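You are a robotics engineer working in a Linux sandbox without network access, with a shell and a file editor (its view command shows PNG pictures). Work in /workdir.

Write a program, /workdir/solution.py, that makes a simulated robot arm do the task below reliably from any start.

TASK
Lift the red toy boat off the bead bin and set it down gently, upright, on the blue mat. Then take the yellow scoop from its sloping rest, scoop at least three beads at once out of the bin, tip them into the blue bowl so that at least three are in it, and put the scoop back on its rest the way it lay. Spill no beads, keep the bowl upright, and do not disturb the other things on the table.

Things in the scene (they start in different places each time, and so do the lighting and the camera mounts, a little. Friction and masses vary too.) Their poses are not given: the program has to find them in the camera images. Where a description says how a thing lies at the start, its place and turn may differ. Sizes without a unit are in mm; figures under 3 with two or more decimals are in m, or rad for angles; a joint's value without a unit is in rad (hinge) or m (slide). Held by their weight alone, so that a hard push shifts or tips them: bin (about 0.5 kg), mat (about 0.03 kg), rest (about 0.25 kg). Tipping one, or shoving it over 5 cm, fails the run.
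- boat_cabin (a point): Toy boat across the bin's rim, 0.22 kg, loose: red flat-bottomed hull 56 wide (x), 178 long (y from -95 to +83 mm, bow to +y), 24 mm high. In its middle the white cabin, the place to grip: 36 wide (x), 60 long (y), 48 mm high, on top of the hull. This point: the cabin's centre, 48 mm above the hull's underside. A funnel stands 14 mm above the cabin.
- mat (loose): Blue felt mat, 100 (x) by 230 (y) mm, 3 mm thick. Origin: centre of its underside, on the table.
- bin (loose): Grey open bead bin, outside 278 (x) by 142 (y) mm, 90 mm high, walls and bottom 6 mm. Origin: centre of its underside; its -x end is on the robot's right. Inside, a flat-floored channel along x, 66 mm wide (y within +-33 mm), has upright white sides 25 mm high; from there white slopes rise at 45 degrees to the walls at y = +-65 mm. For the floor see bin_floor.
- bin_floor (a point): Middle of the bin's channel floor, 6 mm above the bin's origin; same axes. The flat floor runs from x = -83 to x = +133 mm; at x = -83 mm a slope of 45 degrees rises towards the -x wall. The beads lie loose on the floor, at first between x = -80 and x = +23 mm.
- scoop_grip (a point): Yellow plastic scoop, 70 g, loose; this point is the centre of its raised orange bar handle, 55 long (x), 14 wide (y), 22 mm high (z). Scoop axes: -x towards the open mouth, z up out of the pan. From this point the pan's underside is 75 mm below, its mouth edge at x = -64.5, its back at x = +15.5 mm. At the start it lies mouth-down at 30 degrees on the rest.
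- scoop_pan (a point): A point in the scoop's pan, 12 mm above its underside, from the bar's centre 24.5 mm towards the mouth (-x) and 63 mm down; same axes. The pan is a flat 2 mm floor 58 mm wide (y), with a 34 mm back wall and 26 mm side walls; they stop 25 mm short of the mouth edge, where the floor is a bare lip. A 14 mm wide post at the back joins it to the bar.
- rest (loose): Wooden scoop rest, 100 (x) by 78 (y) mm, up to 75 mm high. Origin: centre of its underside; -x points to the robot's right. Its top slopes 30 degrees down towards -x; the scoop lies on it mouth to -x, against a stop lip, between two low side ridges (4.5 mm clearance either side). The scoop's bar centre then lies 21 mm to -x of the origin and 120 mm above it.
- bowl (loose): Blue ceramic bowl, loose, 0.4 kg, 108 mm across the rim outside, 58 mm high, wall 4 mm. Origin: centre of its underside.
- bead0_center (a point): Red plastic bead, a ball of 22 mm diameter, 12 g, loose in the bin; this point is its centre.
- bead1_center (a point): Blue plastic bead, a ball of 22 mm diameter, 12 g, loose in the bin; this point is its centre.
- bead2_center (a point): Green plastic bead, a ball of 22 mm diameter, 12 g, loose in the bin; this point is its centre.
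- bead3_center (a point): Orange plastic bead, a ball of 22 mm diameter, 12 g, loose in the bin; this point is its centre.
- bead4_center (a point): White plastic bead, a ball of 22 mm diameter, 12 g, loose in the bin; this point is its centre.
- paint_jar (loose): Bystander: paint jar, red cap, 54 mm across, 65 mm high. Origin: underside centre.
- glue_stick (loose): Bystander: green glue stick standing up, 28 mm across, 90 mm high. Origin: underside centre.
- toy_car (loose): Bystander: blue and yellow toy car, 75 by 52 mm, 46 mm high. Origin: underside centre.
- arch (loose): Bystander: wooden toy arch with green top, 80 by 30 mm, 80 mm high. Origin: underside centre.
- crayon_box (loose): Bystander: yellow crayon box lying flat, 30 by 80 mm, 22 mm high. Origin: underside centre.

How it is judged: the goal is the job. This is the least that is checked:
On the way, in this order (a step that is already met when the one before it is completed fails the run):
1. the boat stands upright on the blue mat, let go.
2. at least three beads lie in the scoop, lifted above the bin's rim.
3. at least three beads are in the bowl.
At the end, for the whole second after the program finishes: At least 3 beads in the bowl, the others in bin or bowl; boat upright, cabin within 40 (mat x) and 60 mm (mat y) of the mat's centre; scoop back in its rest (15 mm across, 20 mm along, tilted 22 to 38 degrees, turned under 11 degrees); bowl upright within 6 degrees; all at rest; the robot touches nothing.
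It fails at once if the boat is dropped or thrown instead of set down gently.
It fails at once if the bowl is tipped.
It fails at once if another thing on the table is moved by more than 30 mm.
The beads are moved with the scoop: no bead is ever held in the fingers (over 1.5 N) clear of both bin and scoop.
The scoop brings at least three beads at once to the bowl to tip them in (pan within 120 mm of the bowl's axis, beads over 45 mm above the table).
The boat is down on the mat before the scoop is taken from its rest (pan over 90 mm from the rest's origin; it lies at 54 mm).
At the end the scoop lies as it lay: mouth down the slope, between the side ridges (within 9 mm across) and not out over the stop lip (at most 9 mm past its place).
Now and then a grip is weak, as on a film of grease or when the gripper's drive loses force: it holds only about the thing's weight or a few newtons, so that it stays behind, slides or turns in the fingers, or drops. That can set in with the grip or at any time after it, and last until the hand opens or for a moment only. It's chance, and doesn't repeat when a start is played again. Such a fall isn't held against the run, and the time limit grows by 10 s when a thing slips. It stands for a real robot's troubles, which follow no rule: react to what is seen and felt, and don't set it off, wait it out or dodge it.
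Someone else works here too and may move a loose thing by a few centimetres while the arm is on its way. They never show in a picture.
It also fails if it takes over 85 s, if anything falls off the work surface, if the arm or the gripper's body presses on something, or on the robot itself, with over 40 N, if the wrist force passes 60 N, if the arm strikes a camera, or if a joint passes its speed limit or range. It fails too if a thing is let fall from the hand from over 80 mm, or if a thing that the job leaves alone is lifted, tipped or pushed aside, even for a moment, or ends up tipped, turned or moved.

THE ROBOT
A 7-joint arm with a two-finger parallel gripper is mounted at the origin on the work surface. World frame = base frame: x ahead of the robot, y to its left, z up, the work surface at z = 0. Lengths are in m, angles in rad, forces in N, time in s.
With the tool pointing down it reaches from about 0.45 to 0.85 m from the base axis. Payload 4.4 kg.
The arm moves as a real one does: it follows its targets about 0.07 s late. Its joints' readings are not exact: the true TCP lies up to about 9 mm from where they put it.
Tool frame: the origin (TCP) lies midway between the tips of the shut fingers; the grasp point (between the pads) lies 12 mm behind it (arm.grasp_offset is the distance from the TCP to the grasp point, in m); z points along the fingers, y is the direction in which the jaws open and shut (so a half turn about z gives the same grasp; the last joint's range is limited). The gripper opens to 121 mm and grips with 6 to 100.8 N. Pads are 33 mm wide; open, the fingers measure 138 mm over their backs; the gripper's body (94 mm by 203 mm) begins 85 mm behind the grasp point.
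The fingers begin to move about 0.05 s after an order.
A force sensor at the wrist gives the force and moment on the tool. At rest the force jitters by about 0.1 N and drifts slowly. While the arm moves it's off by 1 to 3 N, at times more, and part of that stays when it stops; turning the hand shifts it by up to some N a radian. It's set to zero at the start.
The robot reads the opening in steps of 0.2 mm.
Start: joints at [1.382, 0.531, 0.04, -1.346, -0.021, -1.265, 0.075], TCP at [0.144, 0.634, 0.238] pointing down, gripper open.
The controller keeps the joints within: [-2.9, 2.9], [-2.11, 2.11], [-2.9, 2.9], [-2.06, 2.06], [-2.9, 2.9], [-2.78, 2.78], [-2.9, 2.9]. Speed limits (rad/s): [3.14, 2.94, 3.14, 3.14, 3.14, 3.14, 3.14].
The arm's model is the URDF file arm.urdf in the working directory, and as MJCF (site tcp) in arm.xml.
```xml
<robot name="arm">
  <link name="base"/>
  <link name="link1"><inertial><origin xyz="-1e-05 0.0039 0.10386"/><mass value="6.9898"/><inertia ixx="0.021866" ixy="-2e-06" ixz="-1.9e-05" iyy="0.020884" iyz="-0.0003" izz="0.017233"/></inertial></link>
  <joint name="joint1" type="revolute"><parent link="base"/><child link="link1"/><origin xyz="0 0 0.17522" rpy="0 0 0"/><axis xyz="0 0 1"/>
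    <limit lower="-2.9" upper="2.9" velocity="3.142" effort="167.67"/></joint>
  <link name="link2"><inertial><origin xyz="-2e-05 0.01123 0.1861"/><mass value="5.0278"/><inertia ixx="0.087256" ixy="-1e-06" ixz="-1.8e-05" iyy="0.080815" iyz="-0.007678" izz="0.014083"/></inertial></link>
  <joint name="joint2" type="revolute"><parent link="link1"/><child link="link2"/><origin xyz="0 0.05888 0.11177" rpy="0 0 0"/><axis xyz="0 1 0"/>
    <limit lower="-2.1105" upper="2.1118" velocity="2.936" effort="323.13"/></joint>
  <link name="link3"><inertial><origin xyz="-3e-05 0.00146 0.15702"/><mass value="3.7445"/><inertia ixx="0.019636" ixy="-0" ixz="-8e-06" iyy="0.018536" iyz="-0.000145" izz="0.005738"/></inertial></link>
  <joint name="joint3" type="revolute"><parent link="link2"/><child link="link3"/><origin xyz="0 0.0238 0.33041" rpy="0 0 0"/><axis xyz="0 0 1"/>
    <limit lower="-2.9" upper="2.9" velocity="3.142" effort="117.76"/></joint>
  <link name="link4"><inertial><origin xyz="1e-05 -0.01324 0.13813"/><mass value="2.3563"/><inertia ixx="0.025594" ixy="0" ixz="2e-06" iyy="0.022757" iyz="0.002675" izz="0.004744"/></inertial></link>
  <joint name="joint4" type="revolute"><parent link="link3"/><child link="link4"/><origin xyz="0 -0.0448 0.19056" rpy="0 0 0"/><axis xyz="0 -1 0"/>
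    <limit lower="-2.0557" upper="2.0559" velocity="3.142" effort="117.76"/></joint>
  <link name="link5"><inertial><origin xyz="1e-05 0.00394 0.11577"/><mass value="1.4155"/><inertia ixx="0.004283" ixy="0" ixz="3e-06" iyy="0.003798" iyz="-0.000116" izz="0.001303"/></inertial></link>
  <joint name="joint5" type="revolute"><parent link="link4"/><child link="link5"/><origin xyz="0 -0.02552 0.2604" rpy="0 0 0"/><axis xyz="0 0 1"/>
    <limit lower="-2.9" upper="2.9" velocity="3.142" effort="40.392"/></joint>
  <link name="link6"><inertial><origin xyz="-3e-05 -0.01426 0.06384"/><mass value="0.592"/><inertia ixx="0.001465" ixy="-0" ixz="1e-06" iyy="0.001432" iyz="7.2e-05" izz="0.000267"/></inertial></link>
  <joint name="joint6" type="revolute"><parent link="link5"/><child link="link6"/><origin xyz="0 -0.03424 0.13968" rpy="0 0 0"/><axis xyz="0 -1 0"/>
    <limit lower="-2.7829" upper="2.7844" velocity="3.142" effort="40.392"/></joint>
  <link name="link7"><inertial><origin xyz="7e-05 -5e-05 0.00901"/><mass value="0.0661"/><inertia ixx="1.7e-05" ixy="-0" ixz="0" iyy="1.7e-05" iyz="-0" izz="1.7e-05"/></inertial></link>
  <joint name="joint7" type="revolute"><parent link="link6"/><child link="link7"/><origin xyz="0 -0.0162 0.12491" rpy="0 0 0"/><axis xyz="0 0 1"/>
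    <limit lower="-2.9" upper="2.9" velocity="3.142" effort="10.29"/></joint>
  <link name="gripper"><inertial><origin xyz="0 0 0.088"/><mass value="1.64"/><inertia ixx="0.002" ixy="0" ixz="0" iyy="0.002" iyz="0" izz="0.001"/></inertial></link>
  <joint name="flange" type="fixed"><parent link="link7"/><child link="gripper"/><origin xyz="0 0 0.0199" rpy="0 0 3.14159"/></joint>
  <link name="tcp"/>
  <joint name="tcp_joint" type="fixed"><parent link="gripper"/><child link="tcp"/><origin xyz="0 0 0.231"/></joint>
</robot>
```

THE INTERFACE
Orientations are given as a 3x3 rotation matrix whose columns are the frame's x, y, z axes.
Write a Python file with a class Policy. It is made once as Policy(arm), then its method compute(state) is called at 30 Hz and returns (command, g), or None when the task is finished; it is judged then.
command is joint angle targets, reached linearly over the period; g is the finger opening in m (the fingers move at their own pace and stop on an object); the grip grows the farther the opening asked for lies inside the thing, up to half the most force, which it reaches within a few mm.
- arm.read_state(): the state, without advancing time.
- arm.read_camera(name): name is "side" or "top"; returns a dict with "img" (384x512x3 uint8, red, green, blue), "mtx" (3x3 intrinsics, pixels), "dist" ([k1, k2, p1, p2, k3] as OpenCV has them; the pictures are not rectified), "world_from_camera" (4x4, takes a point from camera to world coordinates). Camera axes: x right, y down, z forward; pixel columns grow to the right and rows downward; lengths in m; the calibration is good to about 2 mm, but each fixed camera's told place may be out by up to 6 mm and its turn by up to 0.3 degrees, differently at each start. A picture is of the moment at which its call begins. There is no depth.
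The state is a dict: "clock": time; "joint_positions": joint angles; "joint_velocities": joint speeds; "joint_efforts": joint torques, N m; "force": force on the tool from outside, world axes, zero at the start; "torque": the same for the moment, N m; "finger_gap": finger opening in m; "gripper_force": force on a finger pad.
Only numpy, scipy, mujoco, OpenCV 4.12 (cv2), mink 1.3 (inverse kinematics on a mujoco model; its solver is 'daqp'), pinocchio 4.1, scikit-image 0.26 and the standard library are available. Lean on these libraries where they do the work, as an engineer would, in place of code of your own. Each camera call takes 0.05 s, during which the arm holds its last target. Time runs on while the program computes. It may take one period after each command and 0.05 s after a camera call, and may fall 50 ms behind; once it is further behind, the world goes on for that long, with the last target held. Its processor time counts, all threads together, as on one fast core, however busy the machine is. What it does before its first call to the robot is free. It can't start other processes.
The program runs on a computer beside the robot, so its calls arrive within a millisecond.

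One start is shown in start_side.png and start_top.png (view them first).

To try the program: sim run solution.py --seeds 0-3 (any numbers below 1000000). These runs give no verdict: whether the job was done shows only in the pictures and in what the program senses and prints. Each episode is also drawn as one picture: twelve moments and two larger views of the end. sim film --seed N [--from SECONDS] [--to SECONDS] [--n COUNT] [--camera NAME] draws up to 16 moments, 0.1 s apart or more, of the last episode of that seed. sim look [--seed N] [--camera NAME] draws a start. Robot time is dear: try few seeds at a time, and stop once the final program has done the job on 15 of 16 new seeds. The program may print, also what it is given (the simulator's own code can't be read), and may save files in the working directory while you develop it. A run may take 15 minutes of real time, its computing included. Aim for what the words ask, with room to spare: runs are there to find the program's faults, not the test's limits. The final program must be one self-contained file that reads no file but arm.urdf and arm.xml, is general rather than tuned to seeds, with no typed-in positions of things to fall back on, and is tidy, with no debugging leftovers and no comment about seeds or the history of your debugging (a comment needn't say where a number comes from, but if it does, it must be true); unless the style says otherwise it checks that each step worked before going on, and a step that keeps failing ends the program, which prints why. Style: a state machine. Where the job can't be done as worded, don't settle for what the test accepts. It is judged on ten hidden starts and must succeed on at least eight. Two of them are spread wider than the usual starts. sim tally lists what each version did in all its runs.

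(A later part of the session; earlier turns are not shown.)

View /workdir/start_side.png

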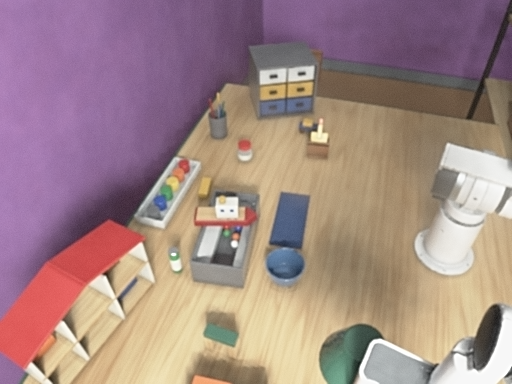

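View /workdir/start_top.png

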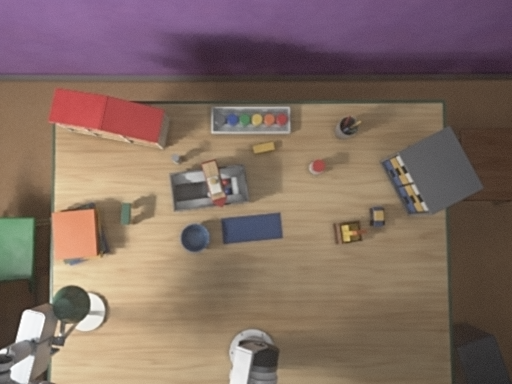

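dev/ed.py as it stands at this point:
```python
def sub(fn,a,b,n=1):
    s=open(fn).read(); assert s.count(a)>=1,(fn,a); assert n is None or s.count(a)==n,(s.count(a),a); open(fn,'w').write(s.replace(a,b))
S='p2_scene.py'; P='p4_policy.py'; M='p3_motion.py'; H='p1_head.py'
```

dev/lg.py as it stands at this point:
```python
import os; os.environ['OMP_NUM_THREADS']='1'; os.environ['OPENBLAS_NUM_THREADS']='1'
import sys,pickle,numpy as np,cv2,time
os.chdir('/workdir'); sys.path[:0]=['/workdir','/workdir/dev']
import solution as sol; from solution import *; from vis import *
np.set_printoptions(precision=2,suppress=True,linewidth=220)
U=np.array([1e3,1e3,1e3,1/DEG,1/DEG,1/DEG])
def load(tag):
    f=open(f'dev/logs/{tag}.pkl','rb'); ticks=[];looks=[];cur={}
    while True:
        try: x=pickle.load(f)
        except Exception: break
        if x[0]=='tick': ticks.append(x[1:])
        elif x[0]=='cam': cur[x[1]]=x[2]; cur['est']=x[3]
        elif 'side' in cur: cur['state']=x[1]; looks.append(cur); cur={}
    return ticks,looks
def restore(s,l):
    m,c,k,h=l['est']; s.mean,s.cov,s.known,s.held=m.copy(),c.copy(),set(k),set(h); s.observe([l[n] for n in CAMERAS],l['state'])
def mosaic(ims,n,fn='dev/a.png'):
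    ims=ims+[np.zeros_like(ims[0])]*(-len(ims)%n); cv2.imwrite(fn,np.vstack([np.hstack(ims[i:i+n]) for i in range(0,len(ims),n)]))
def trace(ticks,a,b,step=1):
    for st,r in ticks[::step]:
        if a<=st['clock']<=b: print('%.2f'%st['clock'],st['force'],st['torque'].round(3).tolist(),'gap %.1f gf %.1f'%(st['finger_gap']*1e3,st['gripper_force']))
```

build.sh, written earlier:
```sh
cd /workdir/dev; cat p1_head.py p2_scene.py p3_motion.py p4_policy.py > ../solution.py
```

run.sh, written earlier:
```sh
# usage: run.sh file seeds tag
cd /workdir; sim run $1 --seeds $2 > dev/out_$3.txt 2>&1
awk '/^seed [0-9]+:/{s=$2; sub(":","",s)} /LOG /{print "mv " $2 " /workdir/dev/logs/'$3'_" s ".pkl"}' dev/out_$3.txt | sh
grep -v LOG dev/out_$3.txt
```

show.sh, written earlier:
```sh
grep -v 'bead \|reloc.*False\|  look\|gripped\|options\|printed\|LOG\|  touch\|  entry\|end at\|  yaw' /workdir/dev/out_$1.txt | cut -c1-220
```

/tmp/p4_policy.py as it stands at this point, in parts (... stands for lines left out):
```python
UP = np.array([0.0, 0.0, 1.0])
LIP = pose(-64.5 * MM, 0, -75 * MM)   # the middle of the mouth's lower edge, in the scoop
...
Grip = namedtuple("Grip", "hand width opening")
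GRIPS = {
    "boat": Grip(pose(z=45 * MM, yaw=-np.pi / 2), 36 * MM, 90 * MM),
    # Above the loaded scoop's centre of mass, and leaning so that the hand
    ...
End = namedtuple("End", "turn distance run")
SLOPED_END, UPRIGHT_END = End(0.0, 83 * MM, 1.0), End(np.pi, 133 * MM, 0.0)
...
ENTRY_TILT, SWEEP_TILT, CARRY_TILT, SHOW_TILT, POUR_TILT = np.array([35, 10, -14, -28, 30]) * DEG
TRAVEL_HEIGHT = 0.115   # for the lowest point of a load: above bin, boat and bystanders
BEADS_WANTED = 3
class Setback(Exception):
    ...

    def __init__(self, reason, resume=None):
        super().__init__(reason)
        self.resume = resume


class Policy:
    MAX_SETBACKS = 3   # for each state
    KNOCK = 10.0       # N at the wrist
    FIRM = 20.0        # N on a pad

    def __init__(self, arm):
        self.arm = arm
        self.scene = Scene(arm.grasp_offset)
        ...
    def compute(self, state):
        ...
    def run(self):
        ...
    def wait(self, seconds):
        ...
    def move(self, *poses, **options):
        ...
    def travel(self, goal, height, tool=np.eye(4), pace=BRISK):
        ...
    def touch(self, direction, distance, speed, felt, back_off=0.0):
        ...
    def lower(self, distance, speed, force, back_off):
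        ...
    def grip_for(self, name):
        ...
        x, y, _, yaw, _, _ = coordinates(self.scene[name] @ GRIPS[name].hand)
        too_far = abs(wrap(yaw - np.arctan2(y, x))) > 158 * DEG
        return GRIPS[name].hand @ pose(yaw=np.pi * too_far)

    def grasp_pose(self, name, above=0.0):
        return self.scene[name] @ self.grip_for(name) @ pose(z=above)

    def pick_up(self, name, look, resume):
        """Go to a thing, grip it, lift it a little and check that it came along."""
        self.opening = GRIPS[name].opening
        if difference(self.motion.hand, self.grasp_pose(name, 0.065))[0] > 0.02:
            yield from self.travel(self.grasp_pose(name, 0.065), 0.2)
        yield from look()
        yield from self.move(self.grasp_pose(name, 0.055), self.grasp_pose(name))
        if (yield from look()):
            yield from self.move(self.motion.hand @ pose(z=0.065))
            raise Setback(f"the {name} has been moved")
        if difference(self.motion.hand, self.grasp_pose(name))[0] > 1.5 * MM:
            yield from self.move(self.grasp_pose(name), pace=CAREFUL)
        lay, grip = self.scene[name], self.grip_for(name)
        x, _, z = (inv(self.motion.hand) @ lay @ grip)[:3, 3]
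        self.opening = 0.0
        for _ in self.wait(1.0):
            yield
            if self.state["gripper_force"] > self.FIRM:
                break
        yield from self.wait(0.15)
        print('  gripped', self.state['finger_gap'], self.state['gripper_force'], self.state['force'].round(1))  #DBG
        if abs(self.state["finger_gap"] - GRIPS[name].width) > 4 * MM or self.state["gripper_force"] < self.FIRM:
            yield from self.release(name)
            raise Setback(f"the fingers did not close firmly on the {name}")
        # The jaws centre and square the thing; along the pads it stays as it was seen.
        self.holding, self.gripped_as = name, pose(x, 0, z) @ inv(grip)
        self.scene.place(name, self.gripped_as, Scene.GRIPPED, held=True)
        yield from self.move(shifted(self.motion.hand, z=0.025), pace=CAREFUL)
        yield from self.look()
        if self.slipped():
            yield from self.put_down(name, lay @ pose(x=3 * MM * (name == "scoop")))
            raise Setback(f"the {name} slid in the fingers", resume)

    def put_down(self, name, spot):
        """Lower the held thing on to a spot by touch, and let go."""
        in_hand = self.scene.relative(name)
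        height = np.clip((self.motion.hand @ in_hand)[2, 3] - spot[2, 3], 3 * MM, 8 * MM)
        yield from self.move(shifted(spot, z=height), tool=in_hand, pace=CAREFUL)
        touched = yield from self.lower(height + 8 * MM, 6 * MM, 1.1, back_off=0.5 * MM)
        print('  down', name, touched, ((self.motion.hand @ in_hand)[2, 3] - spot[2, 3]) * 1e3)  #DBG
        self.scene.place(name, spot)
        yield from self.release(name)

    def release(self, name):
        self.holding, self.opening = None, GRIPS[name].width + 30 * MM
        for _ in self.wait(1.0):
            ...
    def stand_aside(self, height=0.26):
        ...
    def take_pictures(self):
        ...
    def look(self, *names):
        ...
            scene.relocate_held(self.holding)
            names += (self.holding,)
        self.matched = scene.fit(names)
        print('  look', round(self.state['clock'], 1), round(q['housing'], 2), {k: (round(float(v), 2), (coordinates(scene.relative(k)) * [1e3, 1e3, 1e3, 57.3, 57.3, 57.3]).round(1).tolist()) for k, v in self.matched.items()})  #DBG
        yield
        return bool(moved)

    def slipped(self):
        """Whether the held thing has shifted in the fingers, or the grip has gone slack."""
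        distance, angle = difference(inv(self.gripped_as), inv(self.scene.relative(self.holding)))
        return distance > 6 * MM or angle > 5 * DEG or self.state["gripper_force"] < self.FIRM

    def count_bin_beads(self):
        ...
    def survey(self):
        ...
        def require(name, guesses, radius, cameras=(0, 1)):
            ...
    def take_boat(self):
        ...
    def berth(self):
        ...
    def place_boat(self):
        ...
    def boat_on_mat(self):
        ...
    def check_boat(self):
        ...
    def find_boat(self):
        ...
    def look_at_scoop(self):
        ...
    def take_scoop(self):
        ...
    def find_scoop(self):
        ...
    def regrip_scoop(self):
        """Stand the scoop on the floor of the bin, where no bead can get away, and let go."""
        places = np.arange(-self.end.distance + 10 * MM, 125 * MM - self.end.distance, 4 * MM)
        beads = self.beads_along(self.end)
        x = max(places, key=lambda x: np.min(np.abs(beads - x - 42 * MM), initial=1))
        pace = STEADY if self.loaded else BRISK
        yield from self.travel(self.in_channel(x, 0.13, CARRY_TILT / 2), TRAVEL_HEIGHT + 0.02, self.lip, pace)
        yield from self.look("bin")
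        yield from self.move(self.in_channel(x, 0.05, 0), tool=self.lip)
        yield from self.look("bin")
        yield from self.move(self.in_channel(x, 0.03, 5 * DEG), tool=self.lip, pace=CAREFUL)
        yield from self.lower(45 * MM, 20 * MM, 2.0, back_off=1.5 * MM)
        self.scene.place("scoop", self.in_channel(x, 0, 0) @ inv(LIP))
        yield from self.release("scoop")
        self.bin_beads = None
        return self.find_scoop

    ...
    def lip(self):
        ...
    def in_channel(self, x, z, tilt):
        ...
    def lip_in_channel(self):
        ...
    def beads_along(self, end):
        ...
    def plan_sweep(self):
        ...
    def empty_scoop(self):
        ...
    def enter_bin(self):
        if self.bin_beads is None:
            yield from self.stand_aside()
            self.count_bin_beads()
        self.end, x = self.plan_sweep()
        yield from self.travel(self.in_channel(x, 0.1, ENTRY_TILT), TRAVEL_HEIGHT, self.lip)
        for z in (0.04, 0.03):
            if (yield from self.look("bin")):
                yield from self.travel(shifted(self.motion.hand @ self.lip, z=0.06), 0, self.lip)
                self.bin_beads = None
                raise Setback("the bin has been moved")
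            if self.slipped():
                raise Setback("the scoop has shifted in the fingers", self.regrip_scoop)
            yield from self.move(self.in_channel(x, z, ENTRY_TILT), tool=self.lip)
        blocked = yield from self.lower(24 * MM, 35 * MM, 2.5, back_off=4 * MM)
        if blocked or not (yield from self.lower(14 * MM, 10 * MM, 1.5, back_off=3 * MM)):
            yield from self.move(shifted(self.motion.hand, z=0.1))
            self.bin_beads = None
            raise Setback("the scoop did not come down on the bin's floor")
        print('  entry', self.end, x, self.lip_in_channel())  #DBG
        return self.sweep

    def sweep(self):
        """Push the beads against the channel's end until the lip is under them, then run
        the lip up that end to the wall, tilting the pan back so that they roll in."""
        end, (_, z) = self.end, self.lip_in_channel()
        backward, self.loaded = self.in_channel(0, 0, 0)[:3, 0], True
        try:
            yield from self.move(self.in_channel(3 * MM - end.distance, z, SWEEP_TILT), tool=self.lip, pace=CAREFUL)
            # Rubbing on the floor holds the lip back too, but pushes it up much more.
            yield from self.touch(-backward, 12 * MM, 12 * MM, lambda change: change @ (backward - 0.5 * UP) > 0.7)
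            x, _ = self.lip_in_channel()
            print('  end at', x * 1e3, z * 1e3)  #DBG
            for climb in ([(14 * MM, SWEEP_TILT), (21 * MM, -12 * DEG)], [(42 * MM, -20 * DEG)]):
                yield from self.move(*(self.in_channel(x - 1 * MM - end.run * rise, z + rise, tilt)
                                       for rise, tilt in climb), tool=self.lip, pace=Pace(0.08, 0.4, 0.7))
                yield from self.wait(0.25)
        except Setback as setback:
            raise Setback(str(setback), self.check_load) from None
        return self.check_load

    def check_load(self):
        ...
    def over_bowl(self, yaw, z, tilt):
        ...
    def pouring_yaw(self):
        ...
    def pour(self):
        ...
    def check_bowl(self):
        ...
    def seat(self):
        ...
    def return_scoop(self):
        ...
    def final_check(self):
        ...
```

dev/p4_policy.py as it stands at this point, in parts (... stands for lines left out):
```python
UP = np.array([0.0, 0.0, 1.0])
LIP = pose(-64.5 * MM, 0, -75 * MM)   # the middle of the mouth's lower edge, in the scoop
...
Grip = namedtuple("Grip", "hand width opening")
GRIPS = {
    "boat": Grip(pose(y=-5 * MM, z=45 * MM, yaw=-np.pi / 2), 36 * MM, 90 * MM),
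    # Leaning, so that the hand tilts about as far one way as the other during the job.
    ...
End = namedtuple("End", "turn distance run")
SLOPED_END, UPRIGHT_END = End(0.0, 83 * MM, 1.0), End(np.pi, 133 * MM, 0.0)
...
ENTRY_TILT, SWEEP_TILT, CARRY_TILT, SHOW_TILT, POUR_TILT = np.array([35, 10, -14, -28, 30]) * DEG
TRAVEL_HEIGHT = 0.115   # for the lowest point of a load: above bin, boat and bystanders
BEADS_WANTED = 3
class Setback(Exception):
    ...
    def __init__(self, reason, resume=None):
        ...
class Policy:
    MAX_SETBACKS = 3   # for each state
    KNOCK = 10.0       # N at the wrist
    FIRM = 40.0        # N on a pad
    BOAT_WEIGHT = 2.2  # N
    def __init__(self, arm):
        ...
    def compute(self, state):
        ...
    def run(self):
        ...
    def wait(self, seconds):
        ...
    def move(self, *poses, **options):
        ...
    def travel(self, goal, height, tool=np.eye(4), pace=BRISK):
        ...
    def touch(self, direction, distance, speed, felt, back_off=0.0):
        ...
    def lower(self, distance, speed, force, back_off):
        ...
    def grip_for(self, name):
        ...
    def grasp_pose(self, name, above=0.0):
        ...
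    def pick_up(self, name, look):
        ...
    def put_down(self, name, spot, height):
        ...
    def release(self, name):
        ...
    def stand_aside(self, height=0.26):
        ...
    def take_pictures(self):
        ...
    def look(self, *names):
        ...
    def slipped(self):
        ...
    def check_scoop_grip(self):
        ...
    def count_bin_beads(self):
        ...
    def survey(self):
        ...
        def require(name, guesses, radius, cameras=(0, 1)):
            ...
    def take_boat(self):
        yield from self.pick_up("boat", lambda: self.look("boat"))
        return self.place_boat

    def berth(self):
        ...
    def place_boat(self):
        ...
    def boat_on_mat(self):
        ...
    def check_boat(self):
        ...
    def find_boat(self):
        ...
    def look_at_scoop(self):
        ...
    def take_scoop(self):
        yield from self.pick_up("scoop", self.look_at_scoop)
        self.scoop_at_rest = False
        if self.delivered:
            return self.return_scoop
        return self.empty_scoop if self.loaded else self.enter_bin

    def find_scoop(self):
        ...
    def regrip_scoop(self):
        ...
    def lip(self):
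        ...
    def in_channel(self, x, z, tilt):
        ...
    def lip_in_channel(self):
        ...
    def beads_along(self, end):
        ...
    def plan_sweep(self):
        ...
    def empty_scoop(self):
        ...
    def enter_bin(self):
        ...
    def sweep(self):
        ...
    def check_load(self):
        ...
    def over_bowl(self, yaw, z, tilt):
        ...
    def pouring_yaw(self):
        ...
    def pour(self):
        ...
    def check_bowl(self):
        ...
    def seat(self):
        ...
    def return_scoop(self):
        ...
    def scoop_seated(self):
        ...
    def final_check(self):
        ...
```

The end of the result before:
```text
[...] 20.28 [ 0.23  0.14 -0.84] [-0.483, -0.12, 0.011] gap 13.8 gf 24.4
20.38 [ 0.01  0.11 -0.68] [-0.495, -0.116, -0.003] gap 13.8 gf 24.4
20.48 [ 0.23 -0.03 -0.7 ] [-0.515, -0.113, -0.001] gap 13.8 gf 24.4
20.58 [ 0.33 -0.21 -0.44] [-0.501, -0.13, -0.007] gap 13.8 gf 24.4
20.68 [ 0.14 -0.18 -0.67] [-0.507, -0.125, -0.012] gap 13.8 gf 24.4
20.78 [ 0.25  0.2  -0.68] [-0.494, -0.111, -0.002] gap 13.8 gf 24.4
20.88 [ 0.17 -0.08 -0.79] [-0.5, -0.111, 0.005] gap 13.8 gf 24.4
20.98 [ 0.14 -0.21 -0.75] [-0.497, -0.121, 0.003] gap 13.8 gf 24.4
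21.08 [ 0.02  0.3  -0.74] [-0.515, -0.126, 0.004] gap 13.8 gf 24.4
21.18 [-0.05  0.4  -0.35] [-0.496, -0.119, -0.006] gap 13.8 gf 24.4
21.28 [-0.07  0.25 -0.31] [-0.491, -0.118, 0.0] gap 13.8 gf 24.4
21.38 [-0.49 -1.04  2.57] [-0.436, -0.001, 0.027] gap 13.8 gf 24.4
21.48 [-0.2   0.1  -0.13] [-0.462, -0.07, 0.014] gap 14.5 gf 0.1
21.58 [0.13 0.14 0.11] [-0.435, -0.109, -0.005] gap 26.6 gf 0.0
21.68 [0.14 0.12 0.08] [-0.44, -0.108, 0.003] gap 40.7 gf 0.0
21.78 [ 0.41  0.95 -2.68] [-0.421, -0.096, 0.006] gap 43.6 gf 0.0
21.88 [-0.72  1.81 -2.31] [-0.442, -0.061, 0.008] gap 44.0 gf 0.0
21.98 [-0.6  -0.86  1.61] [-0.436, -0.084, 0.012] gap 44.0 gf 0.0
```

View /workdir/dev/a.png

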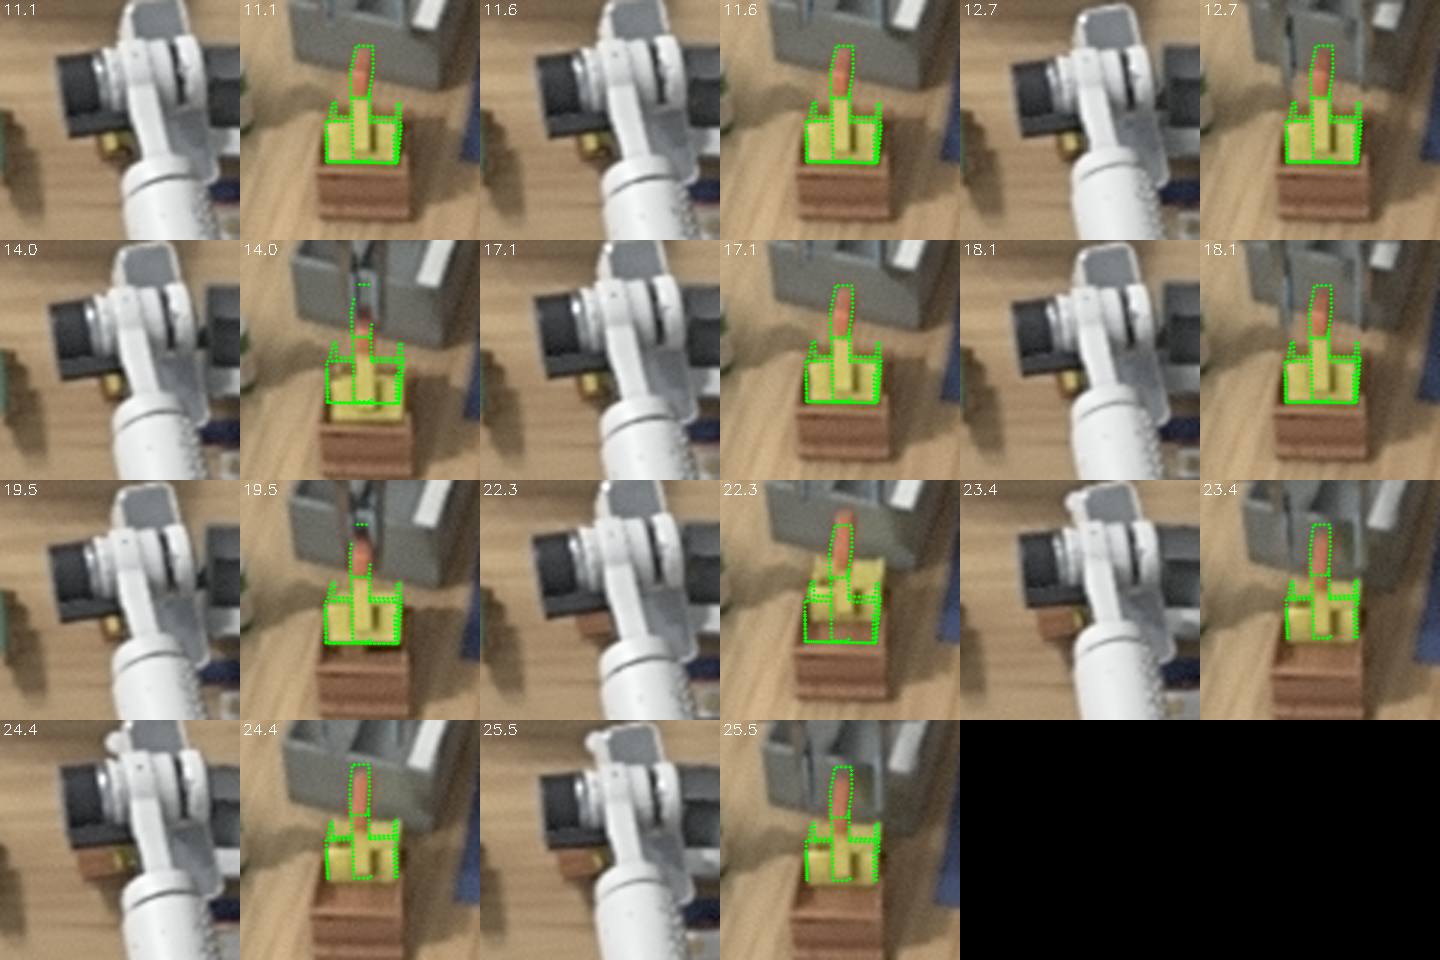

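```bash
cd /workdir; sim film --seed 16 --from 18.6 --to 22.4 --n 8 --camera side | tail -2; ls -t pics | head -2
```

View /workdir/pics/film_31_16.png

```text
picture: /workdir/pics/part_3_16.png
part_3_16.png
film_31_16.png
```

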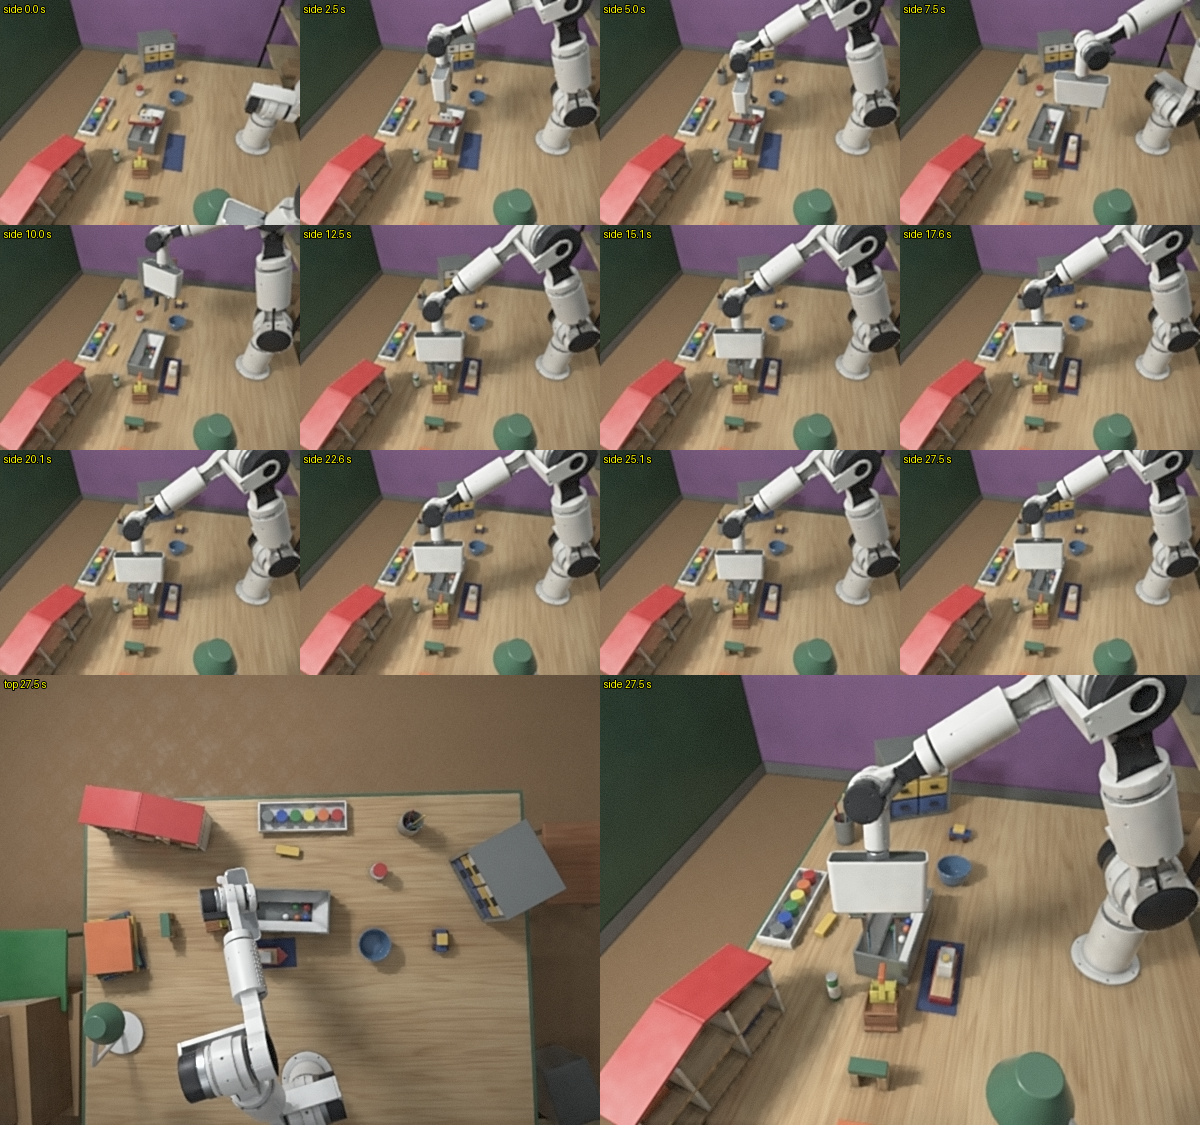

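```bash
cd /workdir/dev; python - <<'E'
from ed import *
s=open(P).read()
a=s.index("    def pick_up("); b=s.index("    def put_down(")
s=s[:a]+'''    def pick_up(self, name, look, find):
        """Go to a thing, grip it and lift it a little. find is the state that looks for it afresh."""
        self.opening = GRIPS[name].opening
        if difference(self.motion.hand, self.grasp_pose(name, 0.065))[0] > 0.02:
            yield from self.travel(self.grasp_pose(name, 0.065), 0.2)
        yield from look()
        yield from self.move(self.grasp_pose(name, 0.055), self.grasp_pose(name))
        if (yield from look()):
            yield from self.move(self.motion.hand @ pose(z=0.065))
            raise Setback(f"the {name} has been moved", find)
        if difference(self.motion.hand, self.grasp_pose(name))[0] > 1.5 * MM:
            yield from self.move(self.grasp_pose(name), pace=CAREFUL)
        lay, grip = self.scene[name], self.grip_for(name)
        x, _, z = (inv(self.motion.hand) @ lay @ grip)[:3, 3]
        unloaded, self.opening = self.state["force"], 0.0
        for _ in self.wait(1.0):
            yield
            if not self.slack():
                break
        yield from self.wait(0.15)
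        print('  gripped', self.state['finger_gap'], self.state['gripper_force'], self.state['force'].round(1))  #DBG
        if abs(self.state["finger_gap"] - GRIPS[name].width) > 4 * MM:
            yield from self.release(name)
            raise Setback(f"the fingers did not close on the {name}", find)
        # The jaws centre and square the thing; along the pads it stays as it was seen.
        self.holding, self.gripped_as = name, pose(x, 0, z) @ inv(grip)
        self.scene.place(name, self.gripped_as, Scene.GRIPPED, held=True)
        yield from self.lift(name, lay, unloaded, find)

    def lift(self, name, lay, unloaded, find):
        """Lift the gripped thing from where it lay; put it back unless it comes along firmly."""
        start = self.motion.hand
        for _ in self.move(shifted(start, z=0.025), pace=CAREFUL):
            yield
            if self.slack():
                break
        risen = self.motion.hand[2, 3] - start[2, 3]
        if risen < 8 * MM:
            yield from self.move(start, pace=CAREFUL)
            yield from self.let_go(name, lay)
            raise Setback(f"the grip on the {name} went slack")
        yield from self.look()
        weight = unloaded[2] - self.state["force"][2]
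        if self.slipped() or name == "boat" and weight < self.BOAT_WEIGHT / 2:
            if name == "scoop" and difference(self.scene[name], lay)[0] > risen / 2:
                # A scoop that has swung reaches further forward: keep it behind the rest's stop lip.
                yield from self.move(shifted(self.motion.hand, *10 * MM * lay[:3, 0]), pace=CAREFUL)
            yield from self.lower(risen + 1 * MM, 15 * MM, 1.5, back_off=1 * MM)
            yield from self.let_go(name, lay)
            raise Setback(f"the {name} slipped as it was lifted", find)

'''+s[b:]
open(P,'w').write(s)
sub(P,'''        self.scene.place(name, spot)
        yield from self.release(name)

    def release(self, name):
        self.holding, self.opening = None, GRIPS[name].width + 30 * MM
''','''        yield from self.let_go(name, spot)

    def let_go(self, name, spot):
        """Open the fingers round a thing that stands on a spot, and draw them off it."""
        self.scene.place(name, spot)
        self.holding, self.opening = None, GRIPS[name].width + 30 * MM
''')
sub(P,'''            yield from self.release(name)
            raise Setback(f"the fingers''','''            yield from self.let_go(name, lay)
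            raise Setback(f"the fingers''')
sub(P,'''        self.scene.place("scoop", self.in_channel(x, 0, 0) @ inv(LIP))
        yield from self.release("scoop")
''','''        yield from self.let_go("scoop", self.in_channel(x, 0, 0) @ inv(LIP))
''')
sub(P,'''            if self.slipped():
                self.scene.forget("scoop")
                yield from self.release("scoop")
                raise Setback("the grip on the scoop has gone slack", self.find_scoop)
            x, _ = self.lip_in_channel()
''','''            x, _ = self.lip_in_channel()
            if self.slack():
                yield from self.let_go("scoop", self.in_channel(x, 0, 0) @ inv(LIP))
                raise Setback("the grip on the scoop went slack", self.find_scoop)
''')
sub(P,'''    def slipped(self):''','''    def slack(self):
        return self.state["gripper_force"] < self.FIRM

    def slipped(self):''')
sub(P,'or self.state["gripper_force"] < self.FIRM\n\n    def check','or self.slack()\n\n    def check')
sub(P,'lambda: self.look("boat"))','lambda: self.look("boat"), self.find_boat)')
sub(P,'self.look_at_scoop)','self.look_at_scoop, self.find_scoop)')
E
sh build.sh; python dry.py 1 | tail -2; sed -n '/def find_scoop/,/def regrip/p' p4_policy.py; cat > t16.py <<'E'
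from lg import *
T,L=load('e_16'); s=Scene(.0115); s.observe([L[0][n] for n in CAMERAS],L[0]['state']); ims=[]
rest=pose(*L[7]['est'][0][s.slot['rest']])
for l in L[-4:]:
    restore(s,l); s.fit(['housing'],(6,0)); s.place('rest',rest); t=time.process_time()
    print(s.recover('scoop',[rest@SCOOP_ON_REST],.03),time.process_time()-t, coordinates(inv(rest@SCOOP_ON_REST)@s['scoop'])*U)
    ims+=[overlay(s,'scoop',1,h=40,S=4,names=['scoop'])]
mosaic(ims,4)
E
python t16.py
```

View /workdir/dev/a.png

```text
  final [ 4.  0.  0. -0.  0. -0.]
DRY 40.6 ikerr 0.0 [-0.65  0.17 -0.39 -2.03 -0.7  -1.32 -2.35] [ 1.41  0.72  0.04 -1.35  0.42 -0.62  0.08] [1.62 0.98 0.95 1.03 0.89 0.86 1.94]
    def find_scoop(self):
        scene, lost_at = self.scene, self.motion.hand[:2, 3]
        self.opening, self.scoop_at_rest = GRIPS["scoop"].opening, False
        yield from self.stand_aside()
        for name in ("bin", "rest"):
            scene.relocate(name)
        guesses = [scene["rest"] @ SCOOP_ON_REST]
        for x, y, _ in scene.blobs("yellow", 0.06, 0.03, 5):
            if norm((x, y) - lost_at) < 0.25:
                guesses += [pose(x, y, z, yaw, pitch) @ inv(LIP) @ pose(x=-0.04)
                            for z, pitch in ((3 * MM, 0), (25 * MM, -25 * DEG), (25 * MM, 20 * DEG))
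                            for yaw in np.arange(0, 360, 15) * DEG]
        if scene.recover("scoop", guesses, 0.03) < Scene.FOUND or scene["scoop"][2, 2] < np.cos(50 * DEG):
            print("Giving up: the scoop has not landed on its pan, and cannot be gripped by its bar.")
            return None
        self.bin_beads = None
        return self.final_check if self.delivered and self.scoop_seated() else self.take_scoop

    def regrip_scoop(self):
    recover scoop 8.783402252197266 [537.5 263.7 130.8 101.2 -15.6   0.8]
0.5568200388262349 0.32992086000000004 [ 0.3   4.23 12.32 -0.12 14.24  0.81]
    recover scoop 8.93184585571289 [537.8 261.5 127.8 101.4 -15.9   0.7]
0.543499117312224 0.33722045 [-3.15  4.39 10.83  0.1  13.98  0.84]
    recover scoop 8.967518615722657 [538.3 259.5 124.4 101.6 -15.7   0.5]
0.5556327245568716 0.34079761900000016 [-6.6   4.26  8.94  0.31 14.17  0.78]
    recover scoop 8.992113494873047 [538.1 260.  125.4 101.5 -15.8   0.6]
0.5477799539980681 0.31476904000000006 [-5.59  4.37  9.52  0.21 14.12  0.82]
```

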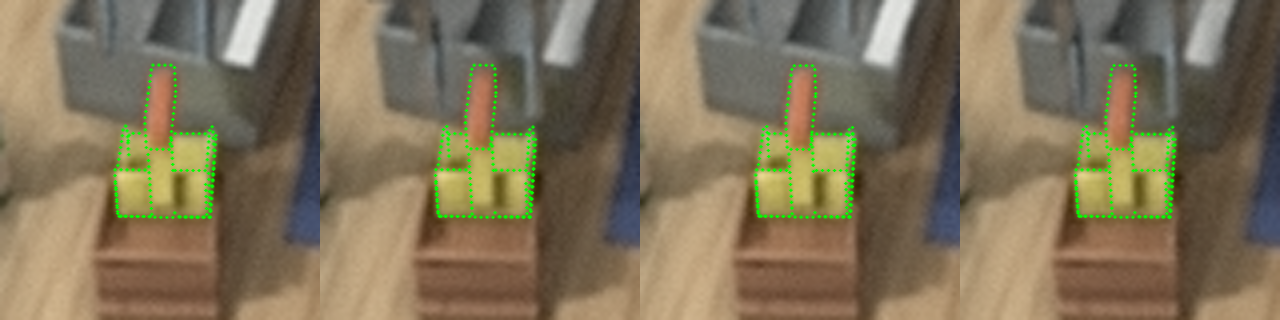

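```bash
cd /workdir/dev; sed -i 's/MAX_SETBACKS = 3 /MAX_SETBACKS = 4 /' p4_policy.py; sh build.sh; echo "[('place_boat',0.5,9,5),('check_load',0.5,2,1.0)]" > scenario.txt; sh run.sh dev/slip.py 17 f >/dev/null; sh show.sh f;  echo "[('place_boat',0.7,2,1.0),('sweep',1.0,9,5)]" > scenario.txt; sh run.sh dev/slip.py 18 g >/dev/null; sh show.sh g
```

```text
seed 17: stopped at 95.01 s: out of time (95.01 s, 8.19 s of it while the program computed)
  peaks (forces smoothed over 0.04 s; joint_speed as a share of its limit): {'wrist_N': 12.3, 'joint_speed': 0.69}
    0.0 survey
    2.8 take_boat
    5.58 place_boat
    EMULATE place_boat 6.08 [ 0.562 -0.085  0.16 ]
    7.8 s, place_boat: knocked against something
    7.75 place_boat
        reloc held boat 0.8 7.3 [0.028 0.   ] True
      down boat True 8.609494481604813
    13.45 check_boat
        reloc bin 0.79 -10.9 21.1 [0.054 0.262] True
      bin beads 5 1.0
    15.44 take_scoop
    18.31 enter_bin
    23.76 sweep
    28.56 check_load
    EMULATE check_load 29.06 [ 0.583 -0.073  0.157]
    29.3 s, check_load: the scoop slipped out of the fingers
    29.29 find_scoop
        recover scoop 7.911054611206055 [ 5.569e+02 -7.000e+01  8.700e+01  1.025e+02  2.000e-01 -2.500e+01]
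    30.76 take_scoop
    36.24 empty_scoop
    39.58 enter_bin
      bin beads 4 1.0
    43.2 s, enter_bin: the scoop has slipped in the fingers
    43.16 regrip_scoop
    47.48 find_scoop
        recover scoop 10.594324111938477 [569.5  23.4  79.5  98.9  20.9  -1.7]
    48.98 take_scoop
    54.0 s, take_scoop: the grip on the scoop went slack
    54.03 take_scoop
    57.02 enter_bin
      bin beads 4 1.0
    63.71 sweep
    68.41 check_load
      load 2 2 0.8325358851674641
    70.8 s, check_load: too few beads in the scoop
    70.84 empty_scoop
    73.51 enter_bin
      bin beads 5 1.0
    80.3 sweep
    85.0 check_load
      load 2 2 0.8325358851674641
    87.4 s, check_load: too few beads in the scoop
    87.36 empty_scoop
    89.99 enter_bin
      bin beads 5 1.0
seed 17 drawn, picture: /workdir/pics/film_32_17.png
1 run
seed 18: ran (80.18 s, 7.97 s of it while the program computed)
  peaks (forces smoothed over 0.04 s; joint_speed as a share of its limit): {'wrist_N': 6.06, 'joint_speed': 0.58}; upsets: ['mat was moved 35 mm at 6.1 s']
    0.0 survey
    2.66 take_boat
    5.44 place_boat
    EMULATE place_boat 6.14 [0.605 0.029 0.16 ]
        reloc mat 0.76 -5.8 17.8 [0.036 0.   ] True
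        reloc held boat -1.4 5.3 [0.027 0.   ] True
      down boat True 2.600000456999349
    12.19 check_boat
      bin beads 5 1.0
    14.0 take_scoop
    16.9 enter_bin
    22.18 sweep
    EMULATE sweep 23.18 [0.655 0.007 0.095]
    23.6 s, sweep: the scoop slipped out of the fingers
    23.64 find_scoop
        recover scoop 7.785559844970703 [657.1  65.7  83.3  73.8  19.3 -13.2]
    25.31 take_scoop
    30.55 empty_scoop
    33.62 enter_bin
        reloc held scoop 3.9 6.5 [0.017 0.262] True
      bin beads 5 1.0
    37.2 s, enter_bin: the scoop has slipped in the fingers
    37.16 regrip_scoop
    42.32 find_scoop
        recover scoop 7.1200737953186035 [671.8 115.1  87.9  84.3  -1.5   4. ]
    43.95 take_scoop
    48.83 enter_bin
      bin beads 5 1.0
    55.69 sweep
    61.16 check_load
      load 3 3 0.9617224880382775
    63.65 pour
    70.53 check_bowl
      bin beads 0 1.0
      bowl 5
    73.06 return_scoop
      down scoop True -1.5999994993231292
    78.5 final_check
      final [-0.  -0.6 -0.8  1.3 -2.6  1. ]
seed 18 drawn, picture: /workdir/pics/film_33_18.png
1 run
```

View /workdir/pics/film_32_17.png

```bash
cd /workdir/dev; grep -v 'bead ' out_f.txt | sed -n '10,$p' | cut -c1-250
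```

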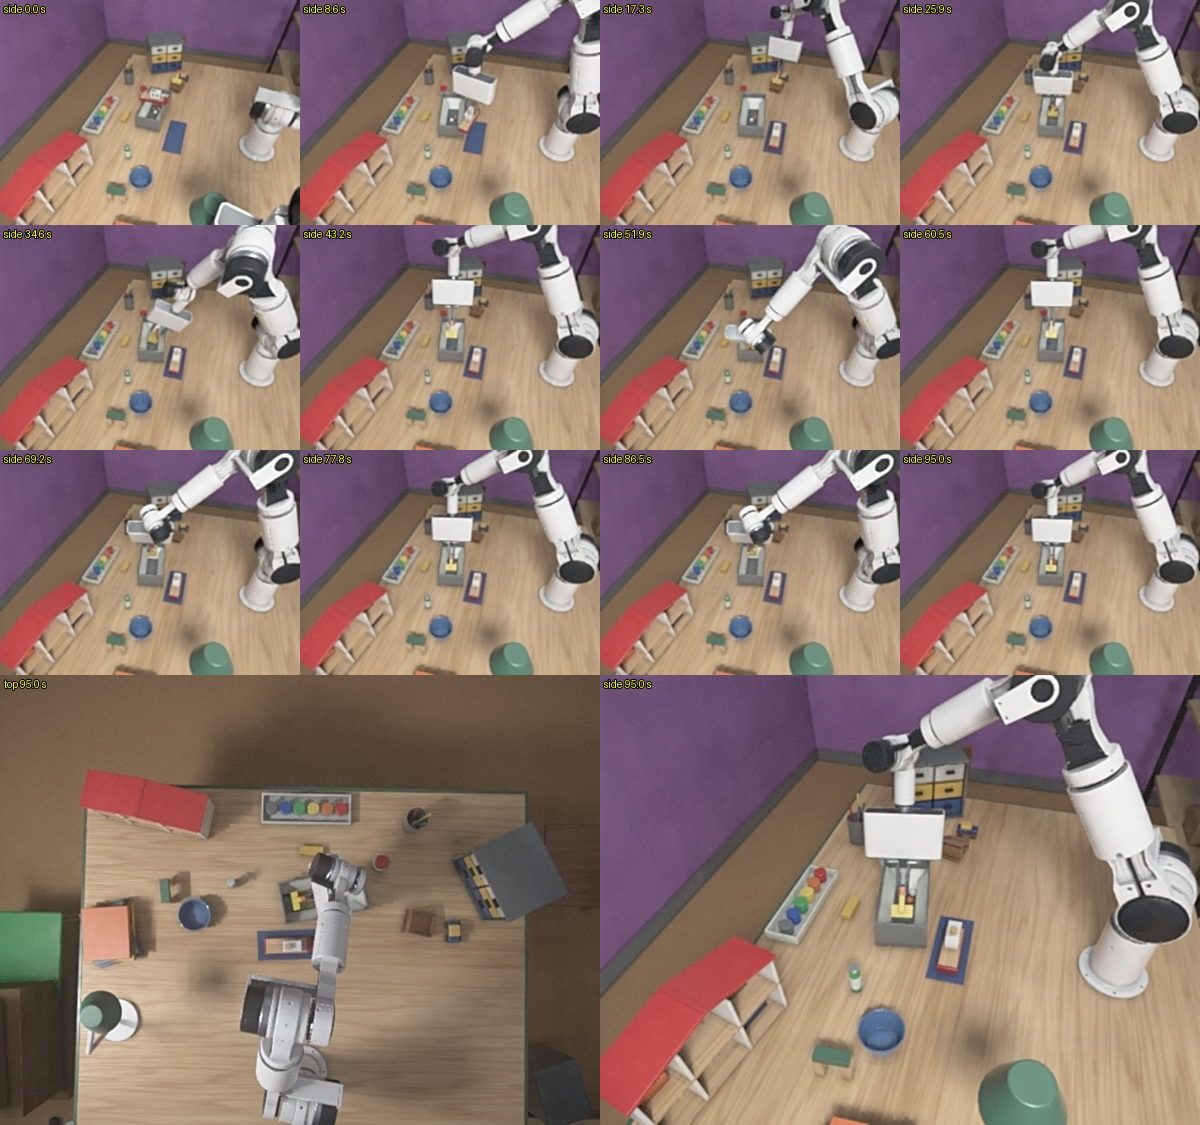

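```text
      look 4.0 {'boat': (0.83, [583.9, -122.7, 90.1, 89.6, -0.2, -0.0])}
      gripped 0.035816 50.38979887962341 [ 0.3 -0.1 -0.6]
        reloc held boat 11.0 11.5 [0.006 0.   ] False
      look 5.5 {'boat': (0.79, [-5.2, -0.1, -42.6, 90.0, -0.1, -0.6])}
    5.58 place_boat
    EMULATE place_boat 6.08 [ 0.562 -0.085  0.16 ]
    7.8 s, place_boat: knocked against something
    7.75 place_boat
        reloc mat 0.63 19.3 19.3 [0.004 0.052] False
        reloc held boat 0.8 7.3 [0.028 0.   ] True
      look 9.3 {'mat': (0.97, [420.4, 40.7, -0.5, 2.9, -0.0, 0.0]), 'boat': (0.84, [2.8, -0.1, -68.9, 89.9, -0.3, 1.6])}
        reloc mat 0.74 20.3 20.3 [0. 0.] False
        reloc held boat 9.9 9.8 [0. 0.] False
      look 10.5 {'mat': (0.96, [419.5, 41.5, -0.5, 2.9, -0.0, 0.0]), 'boat': (0.85, [2.4, 0.0, -69.1, 89.9, -0.4, 1.4])}
      touch 12.05 22.5 [ 0.3 -2.7  8.5]
      touch 12.75 2.4 [-0.1  0.3  1.8]
      down boat True 8.609494481604813
    13.45 check_boat
        reloc boat 0.49 17.5 17.5 [0.002 0.   ] False
        reloc mat 0.74 30.3 30.3 [0. 0.] False
        reloc bin 0.79 -10.9 21.1 [0.054 0.262] True
      look 15.1 {'boat': (0.93, [417.2, 35.2, 2.5, -177.3, 0.0, 0.0]), 'mat': (0.98, [418.6, 40.4, -0.6, 3.0, -0.0, -0.1]), 'bin': (0.82, [578.3, -49.7, -0.5, 102.2, -0.2, 0.0])}
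      bin beads 5 1.0
    15.44 take_scoop
        reloc scoop 0.6 16.8 14.2 [0.002 0.105] False
      look 15.6 {'scoop': (0.88, [495.5, -406.0, 120.4, 79.9, -30.1, 0.1])}
        reloc scoop 0.64 16.8 15.5 [0. 0.] False
      look 16.6 {'scoop': (0.87, [495.8, -406.4, 120.2, 79.9, -30.1, 0.1])}
      gripped 0.013794 50.39935111999512 [-0.4  0.2  0.8]
        reloc held scoop 18.1 18.4 [0.006 0.087] False
      look 18.0 {'scoop': (0.83, [12.3, -0.0, 4.3, -0.1, -15.2, 0.2])}
    18.31 enter_bin
        reloc bin 0.75 18.7 18.9 [0.002 0.   ] False
        reloc held scoop 19.0 18.8 [0.004 0.087] False
      look 19.8 {'bin': (0.9, [577.9, -51.4, -0.8, 101.9, -0.2, 0.0]), 'scoop': (0.84, [12.4, 0.0, 2.9, -0.1, -15.6, 0.3])}
        reloc bin 0.68 18.5 18.5 [0. 0.] False
        reloc held scoop 22.9 22.9 [0. 0.] False
      look 21.0 {'bin': (0.93, [578.1, -51.8, -1.0, 102.0, -0.3, 0.0]), 'scoop': (0.89, [12.1, 0.1, 2.5, 0.1, -16.1, 0.1])}
      touch 23.73 8.7 [ 0.1 -0.8  7.2]
      entry End(turn=0.0, distance=0.083, run=1.0) 0.040999999999999995 (np.float64(0.040845747882130926), np.float64(0.0010004112449934072))
    23.76 sweep
      touch 25.89 4.0 [-1.6  2.7  1.5]
      end at -84.00000037854988 1.000411244993407
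    28.56 check_load
    EMULATE check_load 29.06 [ 0.583 -0.073  0.157]
    29.3 s, check_load: the scoop slipped out of the fingers
    29.29 find_scoop
      look 30.6 {}
        reloc bin 0.79 21.7 21.5 [0.003 0.   ] False
        reloc rest 0.51 6.7 6.7 [0. 0.] False
        recover scoop 7.911054611206055 [ 5.569e+02 -7.000e+01  8.700e+01  1.025e+02  2.000e-01 -2.500e+01]
    30.76 take_scoop
        reloc scoop 0.4 11.9 11.7 [0.    0.052] False
      look 33.4 {'scoop': (0.77, [557.0, -69.4, 87.1, 102.5, 0.5, -24.9])}
        reloc scoop 0.47 10.9 11.0 [0. 0.] False
      look 34.4 {'scoop': (0.75, [557.2, -69.5, 87.1, 102.4, 0.6, -25.0])}
      gripped 0.013794 50.31156778335571 [-0.1  0.1 -1. ]
        reloc held scoop 8.3 8.5 [0. 0.] False
      look 35.9 {'scoop': (0.65, [12.5, 0.0, 5.2, 0.0, -15.0, 0.2])}
    36.24 empty_scoop
    39.58 enter_bin
        reloc held scoop 10.2 11.1 [0.008 0.087] False
      look 41.0 {'scoop': (0.82, [14.2, -0.0, 2.0, 0.0, -15.1, 0.1])}
      bin beads 4 1.0
        reloc bin 0.76 19.6 19.8 [0.003 0.   ] False
        reloc held scoop 17.9 18.2 [0.005 0.087] False
      look 42.7 {'bin': (0.93, [583.6, -54.8, -1.3, 102.5, -0.3, -0.0]), 'scoop': (0.84, [14.0, 0.1, -0.9, 0.0, -15.5, 0.0])}
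    43.2 s, enter_bin: the scoop has slipped in the fingers
    43.16 regrip_scoop
        reloc bin 0.75 18.9 18.9 [0. 0.] False
        reloc held scoop 13.7 15.0 [0.003 0.087] False
      look 44.7 {'bin': (0.95, [583.3, -53.7, -1.3, 102.5, -0.3, -0.0]), 'scoop': (0.85, [13.9, 0.1, -1.2, 0.0, -15.2, 0.0])}
      touch 46.77 10.0 [-0.3  0.   4.6]
    47.48 find_scoop
      look 48.8 {}
        reloc bin 0.8 23.1 23.1 [0. 0.] False
        reloc rest 0.44 5.7 5.7 [0.002 0.   ] False
        recover scoop 10.594324111938477 [569.5  23.4  79.5  98.9  20.9  -1.7]
    48.98 take_scoop
        reloc scoop 0.46 10.9 11.1 [0.    0.052] False
      look 51.2 {'scoop': (0.88, [569.6, 23.4, 79.6, 99.0, 20.9, -1.6])}
        reloc scoop 0.21 4.9 4.0 [0.013 0.262] False
      look 52.2 {'scoop': (0.76, [566.6, 22.2, 79.5, 98.8, 21.0, -1.6])}
      gripped 0.013794 50.38069188594818 [ 0.4 -0.2  0.8]
    54.0 s, take_scoop: the grip on the scoop went slack
    54.03 take_scoop
        reloc scoop 0.47 11.1 11.1 [0.002 0.   ] False
      look 54.2 {'scoop': (0.88, [568.4, 23.4, 79.5, 98.3, 21.0, -1.6])}
        reloc scoop 0.21 4.9 4.6 [0.008 0.052] False
      look 55.2 {'scoop': (0.65, [566.7, 22.4, 79.5, 98.3, 21.0, -1.6])}
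      gripped 0.013794 50.38818597793579 [ 0.3 -0.3  0.9]
        reloc held scoop 8.3 8.4 [0. 0.] False
      look 56.7 {'scoop': (0.77, [12.5, -0.2, 6.0, 0.0, -15.0, -0.5])}
    57.02 enter_bin
        reloc held scoop 13.1 12.7 [0.001 0.087] False
      look 58.5 {'scoop': (0.71, [12.3, -0.2, 6.2, -0.0, -15.8, -0.6])}
      bin beads 4 1.0
        reloc bin 0.75 20.3 20.3 [0.002 0.   ] False
        reloc held scoop 16.9 16.9 [0. 0.] False
      look 60.0 {'bin': (0.93, [584.1, -54.7, -1.4, 102.5, -0.4, -0.0]), 'scoop': (0.85, [12.1, -0.0, 6.1, -0.0, -16.3, -0.2])}
        reloc bin 0.68 18.4 18.4 [0. 0.] False
        reloc held scoop 21.1 21.1 [0. 0.] False
      look 61.1 {'bin': (0.93, [584.1, -54.8, -1.6, 102.5, -0.4, -0.1]), 'scoop': (0.86, [11.8, 0.1, 6.3, 0.1, -16.6, -0.2])}
      touch 63.67 6.7 [-0.5 -0.7  7.7]
      entry End(turn=0.0, distance=0.083, run=1.0) 0.040999999999999995 (np.float64(0.040793451398160076), np.float64(0.00300080380019066))
    63.71 sweep
      touch 65.74 2.8 [-0.7  2.4  2. ]
      end at -82.80000037733498 3.00080380019066
    68.41 check_load
        reloc bowl 0.75 17.9 18.0 [0. 0.] False
        reloc held scoop 8.5 8.2 [0.003 0.   ] False
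      look 69.4 {'bowl': (0.77, [518.6, 354.2, 1.0, 2.4, -0.0, -0.1]), 'scoop': (0.76, [10.7, 0.2, 6.1, 0.0, -16.7, -0.3])}
        reloc held scoop 2.5 2.4 [0. 0.] False
      look 70.6 {'scoop': (0.62, [10.8, 0.3, 6.4, 0.1, -16.8, -0.2])}
      load 2 2 0.8325358851674641
    70.8 s, check_load: too few beads in the scoop
    70.84 empty_scoop
    73.51 enter_bin
        reloc held scoop 12.3 12.3 [0. 0.] False
      look 75.0 {'scoop': (0.86, [11.1, 0.2, 6.6, 0.1, -17.3, -0.3])}
      bin beads 5 1.0
        reloc bin 0.77 19.7 20.0 [0.004 0.   ] False
        reloc held scoop 18.0 18.0 [0. 0.] False
      look 76.6 {'bin': (0.92, [585.1, -58.1, -1.8, 102.3, -0.4, -0.1]), 'scoop': (0.84, [10.9, 0.2, 6.1, 0.1, -17.5, -0.2])}
        reloc bin 0.68 17.9 17.9 [0.002 0.   ] False
        reloc held scoop 22.0 22.0 [0. 0.] False
      look 77.8 {'bin': (0.92, [585.4, -58.8, -1.9, 102.3, -0.4, -0.1]), 'scoop': (0.83, [10.6, 0.2, 6.0, 0.2, -17.6, -0.2])}
      touch 80.27 7.0 [-0.4 -0.2  5.2]
      entry End(turn=0.0, distance=0.083, run=1.0) 0.040999999999999995 (np.float64(0.04080618811751847), np.float64(0.0026673757890799815))
    80.3 sweep
      touch 82.33 2.8 [-0.8  3.5  2.6]
      end at -82.80000041966761 2.6673757890799816
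    85.0 check_load
        reloc bowl 0.69 17.3 17.4 [0.002 0.   ] False
        reloc held scoop 8.5 8.2 [0.003 0.   ] False
      look 86.0 {'bowl': (0.78, [518.8, 354.5, 1.3, 2.0, -0.1, -0.1]), 'scoop': (0.84, [10.2, 0.3, 5.8, 0.2, -16.9, -0.2])}
        reloc held scoop 3.0 2.5 [0.003 0.262] False
      look 87.1 {'scoop': (0.72, [10.7, 0.3, 6.5, 0.2, -17.2, -0.2])}
      load 2 2 0.8325358851674641
    87.4 s, check_load: too few beads in the scoop
    87.36 empty_scoop
    89.99 enter_bin
        reloc held scoop 12.2 12.2 [0. 0.] False
      look 91.5 {'scoop': (0.81, [10.9, 0.3, 6.6, 0.2, -17.6, -0.2])}
      bin beads 5 1.0
        reloc bin 0.76 19.5 19.7 [0.004 0.   ] False
        reloc held scoop 19.4 19.2 [0. 0.] False
      look 93.1 {'bin': (0.93, [586.5, -62.2, -2.0, 102.1, -0.4, -0.1]), 'scoop': (0.86, [10.6, 0.3, 5.9, 0.2, -17.9, -0.2])}
        reloc bin 0.68 17.7 17.7 [0.002 0.   ] False
        reloc held scoop 21.9 21.3 [0.004 0.087] False
      look 94.2 {'bin': (0.89, [586.5, -62.6, -2.1, 102.1, -0.4, -0.1]), 'scoop': (0.86, [10.2, 0.3, 5.8, 0.3, -17.9, -0.2])}
seed 17 drawn, picture: /workdir/pics/film_32_17.png
1 run
```

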